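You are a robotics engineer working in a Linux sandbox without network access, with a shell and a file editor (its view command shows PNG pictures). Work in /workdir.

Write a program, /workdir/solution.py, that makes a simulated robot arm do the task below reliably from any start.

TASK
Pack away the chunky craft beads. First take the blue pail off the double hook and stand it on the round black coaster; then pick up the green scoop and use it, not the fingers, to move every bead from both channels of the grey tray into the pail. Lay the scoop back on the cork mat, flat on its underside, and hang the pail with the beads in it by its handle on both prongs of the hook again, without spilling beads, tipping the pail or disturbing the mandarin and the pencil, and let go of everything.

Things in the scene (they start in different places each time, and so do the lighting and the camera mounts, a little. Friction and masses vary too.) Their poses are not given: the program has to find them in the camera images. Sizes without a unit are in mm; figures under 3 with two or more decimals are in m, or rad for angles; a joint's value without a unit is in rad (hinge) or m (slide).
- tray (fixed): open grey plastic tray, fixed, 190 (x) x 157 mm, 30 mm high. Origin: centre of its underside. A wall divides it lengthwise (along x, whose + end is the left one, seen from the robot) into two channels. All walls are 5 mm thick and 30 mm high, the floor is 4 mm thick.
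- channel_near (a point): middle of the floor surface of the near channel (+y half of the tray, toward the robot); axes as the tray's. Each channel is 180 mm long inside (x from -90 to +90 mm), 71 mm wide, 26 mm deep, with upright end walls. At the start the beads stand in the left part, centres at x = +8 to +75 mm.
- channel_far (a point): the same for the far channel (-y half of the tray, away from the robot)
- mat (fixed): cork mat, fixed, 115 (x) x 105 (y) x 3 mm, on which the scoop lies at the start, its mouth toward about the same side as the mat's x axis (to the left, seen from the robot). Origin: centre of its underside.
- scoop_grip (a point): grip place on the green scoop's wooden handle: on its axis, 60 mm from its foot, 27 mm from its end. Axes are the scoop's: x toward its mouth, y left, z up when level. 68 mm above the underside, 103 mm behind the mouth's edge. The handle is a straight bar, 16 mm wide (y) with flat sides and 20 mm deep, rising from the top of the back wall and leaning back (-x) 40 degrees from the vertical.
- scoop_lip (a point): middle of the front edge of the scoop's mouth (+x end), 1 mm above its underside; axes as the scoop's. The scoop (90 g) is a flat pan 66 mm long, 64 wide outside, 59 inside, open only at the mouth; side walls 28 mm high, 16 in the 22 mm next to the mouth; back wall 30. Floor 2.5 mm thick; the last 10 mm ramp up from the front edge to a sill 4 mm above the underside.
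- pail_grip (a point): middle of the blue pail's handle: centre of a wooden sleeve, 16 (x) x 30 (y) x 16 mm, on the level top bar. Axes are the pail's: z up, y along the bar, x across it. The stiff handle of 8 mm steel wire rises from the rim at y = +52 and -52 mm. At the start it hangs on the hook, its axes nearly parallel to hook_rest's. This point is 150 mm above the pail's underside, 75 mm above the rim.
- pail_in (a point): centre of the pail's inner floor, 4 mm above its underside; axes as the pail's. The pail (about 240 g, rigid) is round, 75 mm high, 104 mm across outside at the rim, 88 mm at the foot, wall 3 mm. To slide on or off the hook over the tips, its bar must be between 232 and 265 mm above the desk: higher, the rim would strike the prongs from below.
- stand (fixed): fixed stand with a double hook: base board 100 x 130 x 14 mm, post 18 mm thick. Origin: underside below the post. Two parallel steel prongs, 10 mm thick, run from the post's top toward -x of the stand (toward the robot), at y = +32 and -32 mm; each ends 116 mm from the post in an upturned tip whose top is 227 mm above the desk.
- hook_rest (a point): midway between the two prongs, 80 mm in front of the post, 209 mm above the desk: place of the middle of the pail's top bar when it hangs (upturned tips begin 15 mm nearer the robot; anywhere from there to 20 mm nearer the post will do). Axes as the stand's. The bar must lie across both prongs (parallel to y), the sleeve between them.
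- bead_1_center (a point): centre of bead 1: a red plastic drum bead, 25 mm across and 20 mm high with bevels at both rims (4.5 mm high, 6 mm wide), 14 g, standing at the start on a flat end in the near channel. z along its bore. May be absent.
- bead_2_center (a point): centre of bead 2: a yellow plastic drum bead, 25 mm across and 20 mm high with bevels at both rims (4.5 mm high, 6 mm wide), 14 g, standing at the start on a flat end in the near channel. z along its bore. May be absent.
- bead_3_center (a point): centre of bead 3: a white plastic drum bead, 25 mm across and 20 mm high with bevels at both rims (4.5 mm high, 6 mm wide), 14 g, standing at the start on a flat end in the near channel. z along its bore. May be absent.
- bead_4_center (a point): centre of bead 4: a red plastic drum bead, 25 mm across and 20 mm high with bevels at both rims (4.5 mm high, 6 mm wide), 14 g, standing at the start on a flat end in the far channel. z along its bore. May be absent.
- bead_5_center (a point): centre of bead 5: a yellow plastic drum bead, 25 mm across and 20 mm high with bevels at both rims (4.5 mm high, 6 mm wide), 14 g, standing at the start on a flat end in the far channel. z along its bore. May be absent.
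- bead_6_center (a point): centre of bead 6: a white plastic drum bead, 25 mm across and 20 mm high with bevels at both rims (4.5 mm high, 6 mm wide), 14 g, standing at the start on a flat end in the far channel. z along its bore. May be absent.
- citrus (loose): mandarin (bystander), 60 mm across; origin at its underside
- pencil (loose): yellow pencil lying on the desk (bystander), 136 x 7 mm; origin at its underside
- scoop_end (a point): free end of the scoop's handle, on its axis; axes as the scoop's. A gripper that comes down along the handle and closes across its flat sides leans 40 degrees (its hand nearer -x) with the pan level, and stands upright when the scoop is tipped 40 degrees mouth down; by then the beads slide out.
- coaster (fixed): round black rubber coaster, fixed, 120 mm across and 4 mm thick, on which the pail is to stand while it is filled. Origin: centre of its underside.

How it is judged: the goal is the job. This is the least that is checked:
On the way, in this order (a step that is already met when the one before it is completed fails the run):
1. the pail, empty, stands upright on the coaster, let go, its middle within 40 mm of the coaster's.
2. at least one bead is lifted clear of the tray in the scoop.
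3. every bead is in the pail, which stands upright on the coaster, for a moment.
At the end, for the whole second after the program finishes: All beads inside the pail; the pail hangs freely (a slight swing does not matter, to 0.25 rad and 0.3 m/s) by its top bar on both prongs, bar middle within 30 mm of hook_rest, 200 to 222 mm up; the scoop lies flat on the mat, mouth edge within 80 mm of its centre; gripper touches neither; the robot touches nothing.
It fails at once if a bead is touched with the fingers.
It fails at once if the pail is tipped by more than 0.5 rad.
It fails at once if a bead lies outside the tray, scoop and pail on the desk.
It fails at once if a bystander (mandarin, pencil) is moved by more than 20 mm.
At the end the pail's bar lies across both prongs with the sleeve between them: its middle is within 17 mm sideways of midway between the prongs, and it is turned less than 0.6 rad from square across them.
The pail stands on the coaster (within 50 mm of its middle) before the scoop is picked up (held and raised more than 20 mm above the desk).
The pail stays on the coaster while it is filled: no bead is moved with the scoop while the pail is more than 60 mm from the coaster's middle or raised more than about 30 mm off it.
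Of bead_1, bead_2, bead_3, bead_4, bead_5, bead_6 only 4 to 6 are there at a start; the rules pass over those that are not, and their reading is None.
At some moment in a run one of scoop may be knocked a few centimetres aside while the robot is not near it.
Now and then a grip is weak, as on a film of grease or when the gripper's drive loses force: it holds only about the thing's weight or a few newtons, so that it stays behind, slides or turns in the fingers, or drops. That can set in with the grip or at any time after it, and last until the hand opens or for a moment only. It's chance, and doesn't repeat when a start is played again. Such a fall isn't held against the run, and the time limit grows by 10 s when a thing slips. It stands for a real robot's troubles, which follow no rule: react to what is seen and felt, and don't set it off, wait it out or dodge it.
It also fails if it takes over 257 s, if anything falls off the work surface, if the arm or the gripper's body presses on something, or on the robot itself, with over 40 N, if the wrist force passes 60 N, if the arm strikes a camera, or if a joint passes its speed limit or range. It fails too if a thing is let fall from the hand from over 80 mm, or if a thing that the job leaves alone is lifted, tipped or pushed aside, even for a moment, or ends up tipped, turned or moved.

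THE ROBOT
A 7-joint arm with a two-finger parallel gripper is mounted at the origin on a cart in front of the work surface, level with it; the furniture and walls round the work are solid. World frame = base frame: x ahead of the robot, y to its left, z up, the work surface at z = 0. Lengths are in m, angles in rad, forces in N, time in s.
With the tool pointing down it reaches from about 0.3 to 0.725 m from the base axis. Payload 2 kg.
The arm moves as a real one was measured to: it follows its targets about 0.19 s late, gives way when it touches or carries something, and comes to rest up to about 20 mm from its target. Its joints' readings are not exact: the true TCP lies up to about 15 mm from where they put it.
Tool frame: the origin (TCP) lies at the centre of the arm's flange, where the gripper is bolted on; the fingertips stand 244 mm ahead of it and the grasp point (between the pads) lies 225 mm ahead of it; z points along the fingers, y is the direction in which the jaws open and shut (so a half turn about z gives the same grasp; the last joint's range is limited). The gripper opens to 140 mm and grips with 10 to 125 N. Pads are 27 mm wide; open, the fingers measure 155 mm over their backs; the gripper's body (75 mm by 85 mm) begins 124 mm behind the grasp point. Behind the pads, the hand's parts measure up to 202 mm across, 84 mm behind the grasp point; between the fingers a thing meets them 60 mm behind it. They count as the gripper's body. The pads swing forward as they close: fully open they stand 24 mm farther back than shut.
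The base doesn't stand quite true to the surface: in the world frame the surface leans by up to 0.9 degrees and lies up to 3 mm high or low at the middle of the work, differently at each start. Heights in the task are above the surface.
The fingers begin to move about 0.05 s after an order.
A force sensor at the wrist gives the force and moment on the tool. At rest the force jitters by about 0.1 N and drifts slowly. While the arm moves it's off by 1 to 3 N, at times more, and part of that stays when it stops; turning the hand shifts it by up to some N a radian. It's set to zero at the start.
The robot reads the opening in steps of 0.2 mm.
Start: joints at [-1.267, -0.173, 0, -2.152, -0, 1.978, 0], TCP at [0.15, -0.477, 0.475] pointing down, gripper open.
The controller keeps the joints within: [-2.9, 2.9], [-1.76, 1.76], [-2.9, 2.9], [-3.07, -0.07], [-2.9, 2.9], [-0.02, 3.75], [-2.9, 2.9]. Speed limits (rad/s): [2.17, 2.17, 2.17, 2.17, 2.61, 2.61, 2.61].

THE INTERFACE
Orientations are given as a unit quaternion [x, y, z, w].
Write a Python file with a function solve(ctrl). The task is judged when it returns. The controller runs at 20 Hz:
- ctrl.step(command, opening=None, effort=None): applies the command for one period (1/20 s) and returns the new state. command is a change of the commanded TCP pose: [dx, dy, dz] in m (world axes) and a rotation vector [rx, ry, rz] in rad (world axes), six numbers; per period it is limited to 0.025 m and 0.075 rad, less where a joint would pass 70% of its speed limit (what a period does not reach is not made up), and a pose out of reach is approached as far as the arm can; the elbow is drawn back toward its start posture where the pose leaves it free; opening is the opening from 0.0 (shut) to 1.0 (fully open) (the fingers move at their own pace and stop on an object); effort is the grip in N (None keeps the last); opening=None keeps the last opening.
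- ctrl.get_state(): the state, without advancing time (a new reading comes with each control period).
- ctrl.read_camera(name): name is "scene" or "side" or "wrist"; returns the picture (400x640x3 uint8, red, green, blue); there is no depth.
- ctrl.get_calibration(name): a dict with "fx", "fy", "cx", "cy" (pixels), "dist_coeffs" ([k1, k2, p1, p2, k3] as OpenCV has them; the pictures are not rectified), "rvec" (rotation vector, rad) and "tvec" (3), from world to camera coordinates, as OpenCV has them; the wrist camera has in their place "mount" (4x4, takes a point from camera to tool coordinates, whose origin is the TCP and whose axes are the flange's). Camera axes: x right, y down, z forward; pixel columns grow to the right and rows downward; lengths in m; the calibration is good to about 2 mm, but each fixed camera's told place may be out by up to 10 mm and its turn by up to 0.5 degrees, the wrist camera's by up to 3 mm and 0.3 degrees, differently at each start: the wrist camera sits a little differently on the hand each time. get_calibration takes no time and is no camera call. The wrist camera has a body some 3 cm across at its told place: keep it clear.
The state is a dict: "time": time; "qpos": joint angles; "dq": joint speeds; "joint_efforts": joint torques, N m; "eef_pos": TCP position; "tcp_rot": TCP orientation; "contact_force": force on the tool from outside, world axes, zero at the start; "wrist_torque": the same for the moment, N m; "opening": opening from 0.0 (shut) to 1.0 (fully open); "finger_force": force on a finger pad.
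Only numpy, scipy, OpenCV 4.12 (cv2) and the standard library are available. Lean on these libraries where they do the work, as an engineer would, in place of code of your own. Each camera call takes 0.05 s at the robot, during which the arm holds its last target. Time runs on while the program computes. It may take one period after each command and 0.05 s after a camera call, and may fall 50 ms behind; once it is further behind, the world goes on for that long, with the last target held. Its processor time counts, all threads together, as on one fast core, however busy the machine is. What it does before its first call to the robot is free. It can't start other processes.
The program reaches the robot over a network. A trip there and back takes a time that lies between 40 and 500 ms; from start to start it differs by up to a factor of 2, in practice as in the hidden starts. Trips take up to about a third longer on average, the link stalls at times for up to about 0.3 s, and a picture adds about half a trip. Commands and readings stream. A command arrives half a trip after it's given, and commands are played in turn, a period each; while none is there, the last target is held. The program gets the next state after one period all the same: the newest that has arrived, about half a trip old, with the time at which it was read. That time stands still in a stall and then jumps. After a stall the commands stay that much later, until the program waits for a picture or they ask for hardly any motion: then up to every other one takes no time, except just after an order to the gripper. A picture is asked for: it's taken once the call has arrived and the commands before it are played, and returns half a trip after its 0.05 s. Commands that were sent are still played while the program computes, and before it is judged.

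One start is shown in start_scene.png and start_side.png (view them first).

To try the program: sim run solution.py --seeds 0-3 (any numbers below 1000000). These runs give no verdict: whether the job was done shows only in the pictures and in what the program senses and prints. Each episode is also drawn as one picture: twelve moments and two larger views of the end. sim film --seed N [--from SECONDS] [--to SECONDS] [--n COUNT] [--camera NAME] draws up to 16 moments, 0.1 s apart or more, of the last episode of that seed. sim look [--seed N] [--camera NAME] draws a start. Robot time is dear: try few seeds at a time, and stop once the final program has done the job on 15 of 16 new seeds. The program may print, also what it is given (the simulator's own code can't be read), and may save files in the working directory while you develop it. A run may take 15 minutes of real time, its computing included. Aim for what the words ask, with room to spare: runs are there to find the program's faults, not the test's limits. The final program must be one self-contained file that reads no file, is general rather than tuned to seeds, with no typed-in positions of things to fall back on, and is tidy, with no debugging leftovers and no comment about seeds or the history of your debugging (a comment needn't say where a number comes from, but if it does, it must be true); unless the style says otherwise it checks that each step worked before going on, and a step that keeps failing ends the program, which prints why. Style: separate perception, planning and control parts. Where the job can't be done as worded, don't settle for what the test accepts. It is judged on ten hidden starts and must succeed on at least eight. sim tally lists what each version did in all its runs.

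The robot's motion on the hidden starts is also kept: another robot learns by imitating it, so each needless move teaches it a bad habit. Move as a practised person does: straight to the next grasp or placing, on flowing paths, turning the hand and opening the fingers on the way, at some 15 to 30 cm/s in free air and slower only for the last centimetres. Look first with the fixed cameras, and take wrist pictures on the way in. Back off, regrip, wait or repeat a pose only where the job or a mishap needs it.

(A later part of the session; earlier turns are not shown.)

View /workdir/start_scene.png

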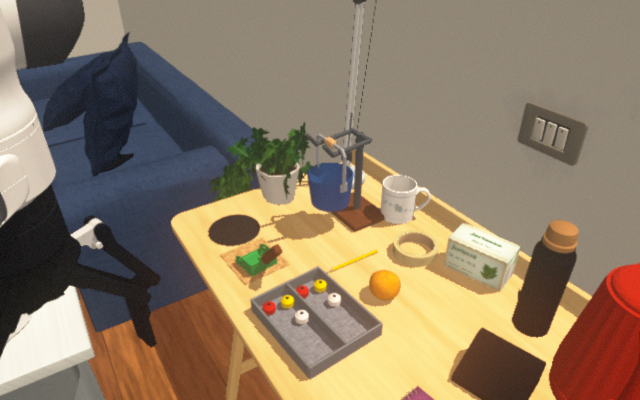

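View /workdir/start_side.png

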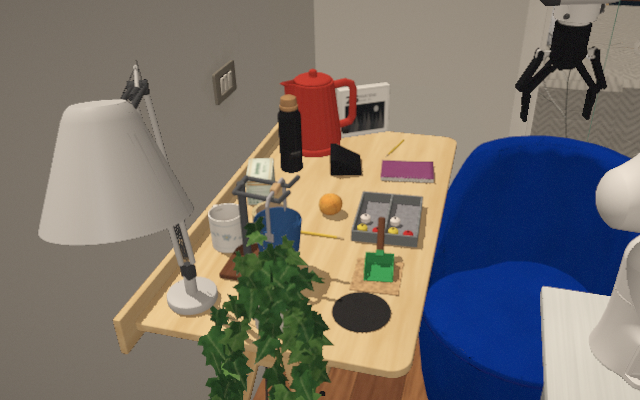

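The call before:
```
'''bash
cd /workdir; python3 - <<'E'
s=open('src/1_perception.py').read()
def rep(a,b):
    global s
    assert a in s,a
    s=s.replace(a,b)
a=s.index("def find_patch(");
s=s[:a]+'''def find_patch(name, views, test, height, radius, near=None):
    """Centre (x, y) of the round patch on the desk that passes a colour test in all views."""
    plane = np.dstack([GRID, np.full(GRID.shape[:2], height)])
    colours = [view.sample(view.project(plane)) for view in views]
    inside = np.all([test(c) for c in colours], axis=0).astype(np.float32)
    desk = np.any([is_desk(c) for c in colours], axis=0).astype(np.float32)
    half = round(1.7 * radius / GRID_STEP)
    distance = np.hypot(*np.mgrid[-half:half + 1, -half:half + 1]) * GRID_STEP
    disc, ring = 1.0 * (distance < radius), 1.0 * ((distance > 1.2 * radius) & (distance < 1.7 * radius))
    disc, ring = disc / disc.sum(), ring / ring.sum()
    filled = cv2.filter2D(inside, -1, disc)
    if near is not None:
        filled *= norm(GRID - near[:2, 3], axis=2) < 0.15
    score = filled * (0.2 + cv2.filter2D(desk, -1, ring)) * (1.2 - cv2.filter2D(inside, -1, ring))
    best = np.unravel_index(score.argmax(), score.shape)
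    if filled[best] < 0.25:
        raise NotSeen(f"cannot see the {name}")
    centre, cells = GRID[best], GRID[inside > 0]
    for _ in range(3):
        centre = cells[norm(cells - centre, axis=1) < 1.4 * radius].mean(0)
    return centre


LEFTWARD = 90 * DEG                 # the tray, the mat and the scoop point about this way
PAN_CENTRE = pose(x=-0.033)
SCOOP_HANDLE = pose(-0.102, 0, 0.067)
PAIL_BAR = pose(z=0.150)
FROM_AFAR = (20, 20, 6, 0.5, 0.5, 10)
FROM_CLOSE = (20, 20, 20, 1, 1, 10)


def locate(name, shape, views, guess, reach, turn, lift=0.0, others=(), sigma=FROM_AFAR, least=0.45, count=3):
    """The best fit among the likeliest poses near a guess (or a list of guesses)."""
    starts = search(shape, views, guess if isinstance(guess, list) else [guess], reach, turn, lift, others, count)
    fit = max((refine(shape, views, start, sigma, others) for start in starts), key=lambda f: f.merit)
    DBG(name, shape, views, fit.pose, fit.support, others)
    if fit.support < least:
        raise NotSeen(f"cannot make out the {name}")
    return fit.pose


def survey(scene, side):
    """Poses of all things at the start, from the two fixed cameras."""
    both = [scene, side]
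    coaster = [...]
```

```text
1.27 co[525  27  -2  -3]0.96 co[519  20  -3  -3]0.96 tr[ 502 -320   -1   96]0.62 sc[518 -65   1 107]0.92 ma[ 537 -106   -4  103]0.82 pa[710 -82  58  -1]0.67
1.21 co[551  41   3   0]0.96 co[542  45   1  -4]0.81 tr[ 503 -318   -4   96]0.67 sc[522 -67   5 104]0.87 ma[535 -90   0  93]0.80 pa[717 -82  64 -15]0.62
1.25 co[501  11  -2 -10]0.96 co[507  16  -1 -10]0.96 tr[ 494 -316    2   83]0.65 sc[494 -74   2  92]0.90 ma[ 501 -109    0   99]0.86 pa[716 -60  51 -12]0.72
1.09 co[529  32   1   0]0.96 co[544  40  -1  -8]0.88 tr[ 497 -300   -4   92]0.74 sc[514 -62   3  99]0.91 ma[517 -99  -3  85]0.83 pa[712 -76  57  -9]0.72
1.16 co[549  26  -2  -1]0.96 co[551  25  -3   0]0.76 tr[ 513 -313   -6   82]0.73 sc[504 -56   1  76]0.93 ma[ 504 -103   -4   79]0.86 pa[711 -76  55  -5]0.64
1.22 co[521  41   0   0]0.96 co[528  35  -2   1]0.85 tr[ 501 -298   -1   93]0.72 sc[471 -52   3 116]0.92 ma[498 -86  -1 102]0.86 pa[ 714 -100   58   -1]0.72
1.21 co[510  26   1   0]0.95 co[508  13   1   0]0.96 tr[ 507 -308   -2  100]0.64 sc[514 -40   4  85]0.85 ma[521 -86   0  96]0.84 pa[711 -64  62  -3]0.64
1.18 co[504  34   0   0]0.96 co[510  34  -1   0]0.96 tr[ 500 -321   -3   85]0.71 sc[514 -66   3 109]0.89 ma[ 516 -102   -2   96]0.88 pa[714 -98  54  -4]0.77
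1.14 co[532  12  -2   0]0.96 co[521  -2  -1   0]0.96 tr[ 522 -323    2   97]0.69 sc[513 -80   2  73]0.94 ma[ 512 -106   -1   80]0.91 pa[719 -92  56   0]0.64
1.16 co[519  35  -1   0]0.96 co[521  48  -2 -11]0.96 tr[ 499 -301   -5   94]0.63 sc[528 -38   2  73]0.89 ma[527 -83  -1  78]0.82 pa[716 -78  57  -9]0.73
0.94 co[557  46   2   0]0.96 co[548  48   2   0]0.74 tr[ 508 -295   -3   91]0.72 sc[498 -41   5  80]0.91 ma[500 -82  -1  89]0.82 pa[727 -87  60  -9]0.65
1.02 co[518   8  -3   1]0.96 co[545  19  -2   1]0.91 tr[ 494 -320    2   84]0.68 sc[518 -90   2 109]0.92 ma[ 519 -117   -3  106]0.71 pa[698 -86  54   2]0.61
1.13 co[542   3  -2  11]0.96 co[547  13  -2  11]0.95 tr[ 513 -326    2   88]0.74 sc[492 -76   2 102]0.92 ma[ 496 -103   -3  104]0.74 pa[723 -94  50  -3]0.75
1.08 co[502  19  -1   0]0.96 co[499   9  -2   0]0.96 tr[ 503 -309   -2   89]0.76 sc[548 -66   2  74]0.91 ma[ 533 -105   -3   85]0.77 pa[716 -86  54  -9]0.71
1.24 co[525  39   1   0]0.96 co[536  35   0   0]0.90 tr[ 500 -301    1   93]0.75 sc[515 -46   4  83]0.91 ma[510 -84  -2  92]0.78 pa[714 -46  59  -5]0.72
0.97 co[550  25   0   0]0.96 co[543  38  -2  -1]0.77 tr[ 511 -322   -5   92]0.76 sc[506 -56   2  87]0.90 ma[ 492 -102   -3   90]0.77 pa[716 -81  52  -7]0.73
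0.9 co[546  21  -2   1]0.96 co[548   4  -1   1]0.91 tr[ 508 -318    1   92]0.71 sc[484 -46   2  84]0.89 ma[491 -87  -1  78]0.89 pa[715 -93  55   1]0.71
1.39 co[502  28   0   0]0.96 co[498   5   0   0]0.96 tr[ 500 -307   -2   85]0.64 sc[490 -48   3 101]0.89 ma[506 -94  -2  98]0.75 pa[718 -92  59 -11]0.74
1.27 co[513  17  -1   0]0.96 co[506  27  -3  -5]0.96 tr[ 515 -321   -4   99]0.69 sc[505 -56   2  98]0.93 ma[520 -99  -2  91]0.90 pa[723 -70  58 -12]0.72
1.06 co[534  34  -2   1]0.96 co[558  37  -2   1]0.79 tr[ 504 -316   -3   87]0.76 sc[508 -56   2  84]0.92 ma[510 -93  -3  86]0.95 pa[699 -65  57 -14]0.67
1.19 co[526  24  -2  -1]0.96 co[533  23  -1  -1]0.96 tr[ 506 -325    3   89]0.61 sc[495 -87   2 106]0.88 ma[ 493 -109   -2   97]0.84 pa[712 -94  60  -6]0.68
1.14 co[539  31   2   0]0.96 co[522  23   0  -5]0.91 tr[ 512 -299   -1   93]0.72 sc[528 -62   4  98]0.94 ma[539 -88   0 104]0.74 pa[718 -49  62  -6]0.72
1.41 co[522  24   0   0]0.96 co[524  21   0   0]0.96 tr[ 506 -318    2   93]0.62 sc[526 -69   4 100]0.94 ma[526 -99  -3  98]0.71 pa[715 -64  62 -13]0.73
1.26 co[519  21  -2   9]0.96 co[524  26  -3   9]0.94 tr[ 490 -324    0   90]0.71 sc[539 -69   1  76]0.92 ma[524 -97  -2  79]0.81 pa[698 -92  52  -7]0.65
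seed 0: ran (127.57 s, 4.48 s of it while the program computed)
  peaks (forces smoothed over 0.04 s; joint_speed as a share of its limit): {'wrist_N': 15.2, 'joint_speed': 0.53}
  printed:
    KEY 179332
      5.06 pail [ 712.8 -100.6   71.7  -14.9   -0.2   -0.5] hook [ 712.5 -101.7   71.7  -15.6    0.5   -0.7] coaster [550.2  18.    1.9   0.   -0.    0.2]
      5.06 pail [ 712.8 -100.6   71.7  -14.9   -0.2   -0.5]
      6.72 grasp err [-0.7 -0.3 -0.   0.3 -3.3  3.9]
      7.11 closed 0.013 79.2588
     11.42 set down True [  1.9   2.9  11.9   4.2  -5.3 -10.8]
     12.29 on coaster [ 6.   6.8  0.3 -1.8 -0.1 -0. ]
     12.38 spotted [25.7 10.   3.  10.1 -0.9 -0.1]
     15.61 scoop [522.3 -91.4  10.6 102.5   0.1   0.1] mat [ 534.6 -112.8    8.1   91.9   -0.    -0.1]
     16.95 grasp err [ 1.3  0.5  1.5  1.4 -5.8 -0.7]
     17.41 closed 0.0135 107.034
     19.95 in hand [ 1.5 -1.2  0.7 -0.3 -0.5  0.1] 0.9
     20.17 tray [ 500.3 -343.8    4.4   95.4   -0.1    0.3]
     21.86 floor [-14.4  -0.8   3.7] 2.5086
     24.61 in hand [ 0.1  0.7  0.2  0.4 -0.   0. ] 0.8
     24.77 tray [ 501.7 -343.2    7.    95.5    0.     0.6]
     24.77 swept 2 [94.6  3.8  0.6] fill 2.9595
     30.37 poured 1.9
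     32.04 poured 1.243
     33.66 poured 0.4202
     33.97 in hand [ 0.2  0.9 -0.7  0.2  0.2  0.1] 0.79
    While trying to move the beads into the pail: a bead does not leave the scoop
     33.97 MISHAP a bead does not leave the scoop
     37.27 set down True [ 2.4 -0.7 -0.3 -7.2 -0.  -5.3]
     39.83 scoop [534.9 -82.6  10.3  91.2  -0.    0.2] mat [ 534.  -112.8    7.8   91.9   -0.    -0.1]
     41.58 grasp err [-1.1  1.   2.3  3.6 -2.3  4.8]
     42.02 closed 0.0135 107.116
     44.51 in hand [ 1.  -0.   0.1  0.2 -0.2 -0. ] 0.69
     44.72 tray [ 499.8 -340.6    5.    95.3    0.3    0.6]
     46.40 floor [-14.6  -1.5   4.6] 2.7311
     48.89 in hand [ 0.2  0.9 -0.7  0.3  0.3  0.1] 0.91
     49.06 tray [ 501.3 -338.4    7.3   95.5    0.4    0.7]
     49.06 swept 0 [89.4  4.   1.8] fill 0.0
     54.08 poured 1.604
     55.81 poured 1.1779
     57.41 poured 0.4025
     57.71 in hand [ 0.3  0.5 -0.3  0.1  0.1  0.1] 0.63
    While trying to move the beads into the pail: a bead does not leave the scoop
     57.71 MISHAP a bead does not leave the scoop
     60.79 set down True [ 3.5 -0.8  1.2 -8.8 -1.9 -9.4]
     62.93 scoop [536.2 -82.8  10.2  91.   -0.    0.1] mat [ 534.3 -112.8    7.7   92.     0.    -0.1]
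     65.03 grasp err [-2.1  0.3 -0.7  2.1  3.4  6.4]
     65.44 closed 0.0135 107.0768
     68.06 in hand [ 1.5  0.2  0.9  0.3 -0.6  0.1] 0.87
     68.21 tray [ 499.8 -340.8    5.2   95.3    0.6    0.6]
     69.91 floor [-14.3  -1.6   2.5] 2.0926
     72.28 in hand [-0.   0.5 -0.2  0.3  0.2  0.1] 0.88
     72.47 tray [ 501.2 -338.6    7.8   95.4    0.6    0.7]
     72.47 swept 0 [89.7  3.9  0.1] fill 0.0
     77.86 poured 1.681
     79.65 poured 1.1069
     81.28 poured 0.4143
     81.55 in hand [ 0.4 -0.3  0.  -0.3 -0.1  0. ] 0.79
    While trying to move the beads into the pail: a bead does not leave the scoop
     81.55 MISHAP a bead does not leave the scoop
     84.81 set down True [ 2.9 -0.3  0.  -5.8 -1.3 -5.9]
     87.26 scoop [534.9 -82.8  11.4  91.3   0.1   0. ] mat [ 534.2 -113.3    8.9   92.     0.    -0.1]
     89.40 grasp err [-1.7  0.2 -1.   1.3  3.3  4.8]
     89.81 closed 0.0132 107.1066
     92.67 in hand [ 1.6 -0.   1.   0.2 -0.7  0.1] 0.75
     92.83 tray [ 499.7 -341.2    5.4   95.3    0.7    0.7]
     94.53 floor [-14.5  -1.3   3.3] 2.6769
     96.90 in hand [ 0.1  0.7 -0.4  0.4  0.2  0.1] 0.89
     97.04 tray [ 501.3 -338.5    7.8   95.4    0.6    0.7]
     97.04 swept 0 [89.6  4.   1.1] fill 0.0
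    101.85 poured 1.3614
    103.58 poured 1.0358
    105.20 poured 0.3492
    105.36 tray score 2.4025073 0.20160288
    108.88 in hand [ 0.2 -0.5 -0.8 -0.3  0.4  0. ] 0.77
    109.02 tray [ 499.9 -339.3    6.2   95.3    0.7    0.5]
    110.67 floor [-16.   -0.1   2.6] 2.1389
    113.48 in hand [ 0.2  0.2 -0.1 -0.   0.1 -0. ] 0.69
    113.60 tray [ 501.8 -338.4    8.2   95.2    0.5    0.4]
    113.60 swept 8 [90.4  2.8  0.3] fill 2.853
    119.00 poured 1.7875
    120.51 poured 1.1009
    122.12 poured 0.509
    122.44 in hand [ 0.2  0.1 -0.1 -0.1 -0.   0.1] 0.81
    While trying to move the beads into the pail: a bead does not leave the scoop
    122.44 MISHAP a bead does not leave the scoop
    125.63 set down True [ 3.3 -0.5 -1.3 -6.7 -1.4 -6.6]
    Stopped: could not move the beads into the pail: a bead does not leave the scoop
    126.04 supports coast:0.96 coast:0.81 tray:0.67 scoop:0.87 mat:0.80 pail :0.62 pail :0.65 hook:0.86 pail:0.74 coast:0.96 pail :0.67 scoop:0.72 mat:0.95 scoop:0.92 held:0.90 tray:0.77 held:0.80 tray:0.69 held:0.79 mat:0.96 scoop:0.82 held:0.69 tray:0.70 held:0.91 tray:0.70 held:0.63 mat:0.94 scoop:0.83 held:0.87 tray:0.71 held:0.88 tray:0.70 held:0.79 mat:0.96 scoop:0.82 held:0.75 tray:0.71 held:0.89 tray:0.68 held:0.77 tray:0.66 held:0.69 tray:0.58 held:0.81
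seed 1: ran (119.58 s, 5.02 s of it while the program computed)
  peaks (forces smoothed over 0.04 s; joint_speed as a share of its limit): {'wrist_N': 12.24, 'joint_speed': 0.6}
  printed:
    KEY 179616
      5.27 pail [705.5 -95.   68.2  -1.4   0.7  -1.3] hook [705.5 -96.9  68.2  -1.7   1.2  -1.4] coaster [523.6  12.9  -0.   -3.    0.1  -0.1]
      5.27 pail [705.5 -95.   68.2  -1.4   0.7  -1.3]
      6.97 grasp err [-0.7 -0.3  0.   0.7 -3.2  3.7]
      7.36 closed 0.013 79.5748
     11.27 set down True [  1.2   3.4  12.2   5.   -3.1 -11.3]
     12.07 on coaster [ 6.3  9.   0.2 -0.5 -0.   0.5]
     12.16 spotted [46.1  8.4  2.9  4.6 -0.4  0.2]
     15.21 scoop [515.8 -81.6   8.9 106.7   0.1   0.5] mat [ 534.6 -121.8    6.2  101.9    0.     0.1]
     16.56 grasp err [ 1.5  0.4  1.9  0.8 -5.4 -2.7]
     16.95 closed 0.0137 107.033
     19.65 in hand [ 1.3  1.7  0.2 -0.2 -0.3  0.1] 0.87
     19.79 tray [ 497.8 -336.3    4.9   95.1    0.1    0.5]
     21.40 floor [-13.7  -0.8   4.1] 2.1356
     23.77 in hand [ 0.1  0.2 -0.4  0.1  0.2 -0. ] 0.79
     23.94 tray [ 499.1 -335.1    6.7   95.2    0.1    0.8]
     23.94 swept 0 [90.2  3.5  0.6] fill 2.6517
     28.82 poured 2.1131
     30.32 poured 1.9118
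     31.69 poured 0.8701
     31.99 in hand [ 0.2  0.5  0.  -0.  -0.1 -0. ] 0.71
    While trying to move the beads into the pail: a bead does not leave the scoop
     31.99 MISHAP a bead does not leave the scoop
     35.14 set down True [  2.7  -1.1  -0.5 -10.8  -2.2  -6.5]
     37.11 scoop [529.2 -92.5   8.6 101.7   0.1   0.8] mat [ 534.9 -121.8    6.   102.     0.     0.1]
     39.25 grasp err [-2.2  0.6 -0.6  3.1  4.8  2.5]
     39.85 closed 0.0135 107.0747
     42.69 in hand [ 0.9  1.6 -0.3 -0.3  0.1  0.1] 0.93
     42.88 tray [ 497.8 -336.4    5.    95.1    0.3    1. ]
     44.53 floor [-14.1  -2.    2.9] 2.5041
     46.97 in hand [-0.   0.2 -0.1  0.1  0.1 -0. ] 0.86
     47.18 tray [ 499.1 -335.1    7.3   95.3    0.3    1.2]
     47.18 swept 0 [90.2  3.2 -0.1] fill 0.0
     51.84 poured 2.1308
     53.40 poured 1.9
     54.78 poured 0.8878
     55.11 in hand [ 0.2  0.3  0.2 -0.1 -0.2  0. ] 0.66
    While trying to move the beads into the pail: a bead does not leave the scoop
     55.11 MISHAP a bead does not leave the scoop
     58.24 set down True [  2.4  -1.1  -0.5 -10.9  -1.6  -5.9]
     60.42 scoop [530.  -93.1   8.5 101.1   0.2   0.6] mat [ 534.9 -122.     5.9  101.9    0.1    0.1]
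     61.88 grasp err [-1.7  1.8  1.1  7.3  0.3  0.4]
     62.42 closed 0.0135 107.0422
     64.94 in hand [ 1.2  1.8  0.2 -0.3 -0.3  0.1] 0.91
     65.17 tray [ 497.6 -336.3    6.    95.1    0.5    1.2]
     66.82 floor [-14.6  -2.    2.2] 1.6625
     69.12 in hand [ 0.   0.3 -0.   0.2  0.1  0.1] 0.91
     69.34 tray [ 498.9 -335.     7.9   95.1    0.5    1.5]
     69.34 swept 0 [89.9  3.6 -0.4] fill 0.0
     74.17 poured 2.1427
     75.68 poured 1.9237
     76.55 poured 0.2072
     76.68 tray score 3.2167766 0.25276807
     80.15 in hand [ 0.1 -0.4 -0.7 -0.3  0.3  0. ] 0.88
     80.43 tray [ 498.  -334.8    6.4   95.     0.8    1.3]
     82.08 floor [-15.9   0.2   2.3] 2.2392
     84.61 in hand [-0.   0.4  0.1  0.2  0.   0. ] 0.79
     84.92 tray [ 499.6 -334.3    8.    95.2    0.8    1.4]
     84.92 swept 2 [90.4  3.2  0.9] fill 2.9181
     89.48 poured 2.119
     90.93 poured 1.9355
     92.67 poured 1.1424
     92.97 in hand [ 0.2  0.3  0.   0.1 -0.1  0. ] 0.75
    While trying to move the beads into the pail: a bead does not leave the scoop
     92.97 MISHAP a bead does not leave the scoop
     96.13 set down True [ 2.2 -0.4 -0.6 -8.2 -1.6 -6.7]
     98.06 scoop [529.3 -92.5   8.1 101.5   0.2   0.5] mat [ 534.9 -121.9    5.5  102.     0.1    0.1]
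    100.21 grasp err [-1.8  0.2 -0.6  1.6  4.1  2.1]
    100.60 closed 0.0135 107.0464
    102.92 in hand [ 1.2  2.   0.2 -0.3 -0.2  0.1] 0.9
    103.08 tray [ 498.1 -335.5    6.5   95.     0.9    1.7]
    104.72 floor [-15.6  -0.5   3. ] 2.476
    107.03 in hand [ 0.1  0.   0.2  0.1 -0.  -0. ] 0.9
    107.15 tray [ 499.4 -334.1    7.1   95.3    0.9    1.4]
    107.15 swept 0 [89.9  3.4  2.6] fill 0.0
    111.72 poured 2.119
    112.57 poured 0.8938
    114.29 poured 0.7162
    114.58 in hand [ 0.1  0.   0.1 -0.2 -0.1  0. ] 0.68
    While trying to move the beads into the pail: a bead does not leave the scoop
    114.58 MISHAP a bead does not leave the scoop
    117.69 set down True [ 1.5 -0.6 -0.4 -9.9  0.4 -9.1]
    Stopped: could not move the beads into the pail: a bead does not leave the scoop
    118.09 supports coast:0.96 coast:0.96 tray:0.62 scoop:0.92 mat:0.82 pail :0.67 pail :0.56 hook:0.79 pail:0.68 coast:0.96 pail :0.83 scoop:0.91 mat:0.79 scoop:0.87 held:0.87 tray:0.70 held:0.79 tray:0.69 held:0.71 mat:0.84 scoop:0.92 held:0.93 tray:0.65 held:0.86 tray:0.77 held:0.66 mat:0.87 scoop:0.90 held:0.91 tray:0.73 held:0.91 tray:0.74 held:0.88 tray:0.79 held:0.79 tray:0.77 held:0.75 mat:0.86 scoop:0.87 held:0.90 tray:0.80 held:0.90 tray:0.85 held:0.68
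seed 2: ran (77.96 s, 4.16 s of it while the program computed)
  peaks (forces smoothed over 0.04 s; joint_speed as a share of its limit): {'wrist_N': 15.66, 'joint_speed': 0.54}
  printed:
    KEY 151310
      5.34 pail [ 717.8 -103.4   65.1  -10.7   -1.1   -0.1] hook [ 717.2 -106.3   65.1  -10.3    0.3   -0.5] coaster [538.6  11.3  -2.   -0.   -0.3   0.3]
      5.34 pail [ 717.8 -103.4   65.1  -10.7   -1.1   -0.1]
      7.08 grasp err [-0.8 -0.2 -0.2  0.5 -3.   3.8]
      7.54 closed 0.0132 78.8263
     11.73 set down True [  1.4   2.7   8.4   4.5  -4.3 -13. ]
     12.73 on coaster [ 1.7  6.2  0.1 -0.3 -0.2  0. ]
     12.80 spotted [40.6  6.3  2.9 14.5 -0.6  0.1]
     16.25 scoop [524.  -84.    7.   97.5   0.2  -0.1] mat [ 526.6 -121.1    4.3   84.    -0.1   -0.1]
     17.76 grasp err [ 1.6  0.   1.4  1.4 -5.2 -1.1]
     18.35 closed 0.0135 107.036
     20.98 in hand [ 1.7 -1.3  1.3 -0.4 -0.8  0.1] 0.69
     21.25 tray [ 501.2 -323.7    0.5   91.2   -0.2    0. ]
     22.94 floor [-13.6  -1.3   4.3] 2.1603
     25.43 in hand [-0.1 -0.  -1.2 -0.1  0.6  0. ] 0.72
     25.63 tray [ 502.6 -323.8    2.2   91.4   -0.3    0. ]
     25.63 swept 0 [90.5  2.4  0.8] fill 2.853
     30.93 poured 0.7517
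     32.61 poured 0.4084
     34.15 poured 0.0
     34.35 tray score 2.8660796 0.5130829
     38.28 in hand [ 0.3  0.3 -0.4  0.   0.2  0. ] 0.77
     38.45 tray [ 501.1 -323.1    1.6   91.     0.2    0.2]
     40.19 floor [-15.3  -0.4   2.8] 2.9256
     42.67 in hand [-0.1  0.9  0.1  0.4  0.1  0. ] 0.81
     42.88 tray [ 502.6 -321.6    3.    91.2    0.6   -0.1]
     42.88 swept 0 [89.2  3.9  1.9] fill 2.8766
     47.79 poured 0.7576
     49.42 poured 0.5623
     51.08 poured 0.0
     51.28 tray score 0.17644146 0.49249357
     53.77 set down True [ 4.  -0.8 -0.4 -9.4 -2.  -7.2]
     58.15 pail [536.6  11.8  10.3  90.2   1.2  -0.2]
     59.65 grasp err [-0.7  0.9  1.8 -0.2 -1.6 -1.4]
     60.10 closed 0.0135 78.3685
     63.92 in hand [ 2.3 -0.8 -3.2 -0.1 -0.4 -0.5]
     65.57 set down True [ -0.5  -3.4   2.3 -10.    1.9  -3.1]
     68.02 pail [ 720.4 -110.1   64.7  -11.5   -1.1   -0.2]
     68.47 spotted [  9.8 -40.4   2.9   8.3  -0.6   0.2]
     70.97 scoop [ 566.1 -118.6    8.1   92.1    0.2   -0.1] mat [ 526.3 -121.     5.5   84.    -0.1   -0.1]
     72.33 grasp err [ 1.  -0.7  0.8  1.9 -2.5 -3.5]
     72.78 closed 0.0135 107.151
     74.35 set down True [-1.1  1.9  4.   5.7 -0.7 -0.6]
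     76.31 spotted [36.  -1.   2.8  0.  -0.5  0.1]
    Done.
     76.31 supports coast:0.96 coast:0.88 tray:0.74 scoop:0.91 mat:0.83 pail :0.72 pail :0.63 hook:0.76 pail:0.91 coast:0.96 pail :0.77 scoop:0.79 mat:0.89 scoop:0.89 held:0.69 tray:0.79 held:0.72 tray:0.69 held:0.77 tray:0.74 held:0.81 tray:0.77 pail:0.82 pail :0.87 pail:0.86 scoop:0.91 mat:0.83 scoop:0.92 scoop:0.89
seed 3: ran (84.33 s, 5.47 s of it while the program computed)
  peaks (forces smoothed over 0.04 s; joint_speed as a share of its limit): {'wrist_N': 17.15, 'joint_speed': 0.58}
  printed:
    KEY 141080
      5.08 pail [718.9 -82.2  67.2 -14.5  -1.6  -0.7] hook [719.3 -80.8  67.1 -16.1  -0.4  -0.7] coaster [508.5  10.   -5.   -9.9  -0.3  -0.2]
      5.08 pail [718.9 -82.2  67.2 -14.5  -1.6  -0.7]
      6.83 grasp err [-0.6 -0.4 -0.4  0.8 -2.7  4.1]
      7.28 closed 0.0132 79.3319
     11.48 set down True [  1.4   3.   12.9   5.   -5.  -12.9]
     12.35 on coaster [ 2.1  8.2 -0.3  2.3  0.1 -0.6]
     12.42 spotted [36.   0.3  2.9 -6.6  0.3 -0.2]
     15.84 scoop [503.6 -78.6   3.9  91.1  -0.3  -0.5] mat [ 510.6 -113.4    1.3   97.5    0.    -0.2]
     17.21 grasp err [ 1.2 -0.2  1.6  1.4 -5.8  2.4]
     17.66 closed 0.0137 107.0201
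    While trying to move the beads into the pail: the thing has slipped out of the fingers
     18.46 MISHAP the thing has slipped out of the fingers
     22.12 scoop [502.6 -81.8  -1.   89.8  -0.3  -0.5] mat [ 510.6 -113.4    1.3   97.5    0.    -0.2]
     23.93 grasp err [ 1.3  0.2  1.4  0.1 -4.4  2. ]
     24.37 closed 0.0139 106.9697
     26.59 in hand [ 3.1 -1.   5.  -0.3 -2.7  0.1] 0.82
     26.93 tray [ 499.  -322.8    0.8   82.2    0.5   -0.7]
     28.73 floor [-14.7   0.1   0.9] 1.7487
     31.23 in hand [-0.2  0.2  0.3  0.1 -0.1  0.1] 0.67
     31.46 tray [ 501.  -321.7    2.7   82.3    0.4   -0.9]
     31.46 swept 0 [90.5  3.7  0.1] fill 2.8707
     36.00 poured 1.1483
     37.67 poured 1.0595
     38.56 poured 0.0
     38.73 tray score 3.0865989 0.19818667
     41.80 in hand [-0.2  1.3 -0.5  0.3  0.2  0.1] 0.76
     42.02 tray [ 498.3 -319.9    3.5   82.     0.6   -1.1]
     43.72 floor [-16.4  -1.4  -0.4] 1.5666
     46.13 in hand [ 0.   0.1  0.4  0.1 -0.2  0. ] 0.67
     46.28 tray [ 501.2 -320.6    2.2   82.     0.4   -1.4]
     46.28 swept 1 [90.3  3.7  1.1] fill 2.7938
     50.86 poured 1.1483
     52.34 poured 1.1305
     53.20 poured 0.0
     53.38 tray score 0.21045081 0.21843936
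     55.83 set down True [  3.2  -2.    0.3 -11.4  -2.3  -5.2]
    While trying to hang the pail on the hook: cannot make out the pail
     59.30 MISHAP cannot make out the pail
    While trying to hang the pail on the hook: cannot make out the pail
     61.35 MISHAP cannot make out the pail
     63.72 pail [507.4  10.   11.8  89.6   0.9  -0.1]
     65.22 grasp err [-1.2 -0.3  1.4  0.8 -0.3  0.1]
     65.73 closed 0.0128 78.3214
     69.92 in hand [ 1.   0.4 -7.2 -0.  -0.2 -1.2]
     71.75 set down True [-0.6 -2.8 -2.2 -8.2  1.5 -3. ]
     74.53 pail [720.5 -84.   66.5 -15.9  -1.5   0.3]
     74.83 spotted [ 30.   32.7   2.9 -18.7  -0.1  -0.2]
     77.61 scoop [472.2 -88.8   3.   79.8  -0.4  -0.7] mat [ 510.1 -113.8    0.6   97.5    0.    -0.2]
     79.02 grasp err [ 0.1 -0.6  2.7  1.3 -5.1  1.1]
     79.42 closed 0.0137 107.0132
     81.12 set down True [-0.6  0.9  0.3 -0.3  1.1 -0.2]
     82.84 spotted [35.6  1.5  2.9  0.3  0.5  0.2]
    Done.
     82.84 supports coast:0.96 coast:0.96 tray:0.65 scoop:0.90 mat:0.86 pail :0.72 pail :0.72 hook:0.85 pail:0.89 coast:0.96 pail :0.77 scoop:0.83 mat:0.91 scoop:0.85 falle:0.95 held:0.82 tray:0.83 held:0.67 tray:0.71 held:0.76 tray:0.73 held:0.67 tray:0.67 pail:0.52 pail:0.52 pail:0.56 pail :0.87 pail:0.85 scoop:0.87 mat:0.81 scoop:0.83 scoop:0.87
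seed 0 drawn, picture: /workdir/pics/film_40_0.png
seed 1 drawn, picture: /workdir/pics/film_40_1.png
seed 2 drawn, picture: /workdir/pics/film_40_2.png
seed 3 drawn, picture: /workdir/pics/film_40_3.png
4 run
```

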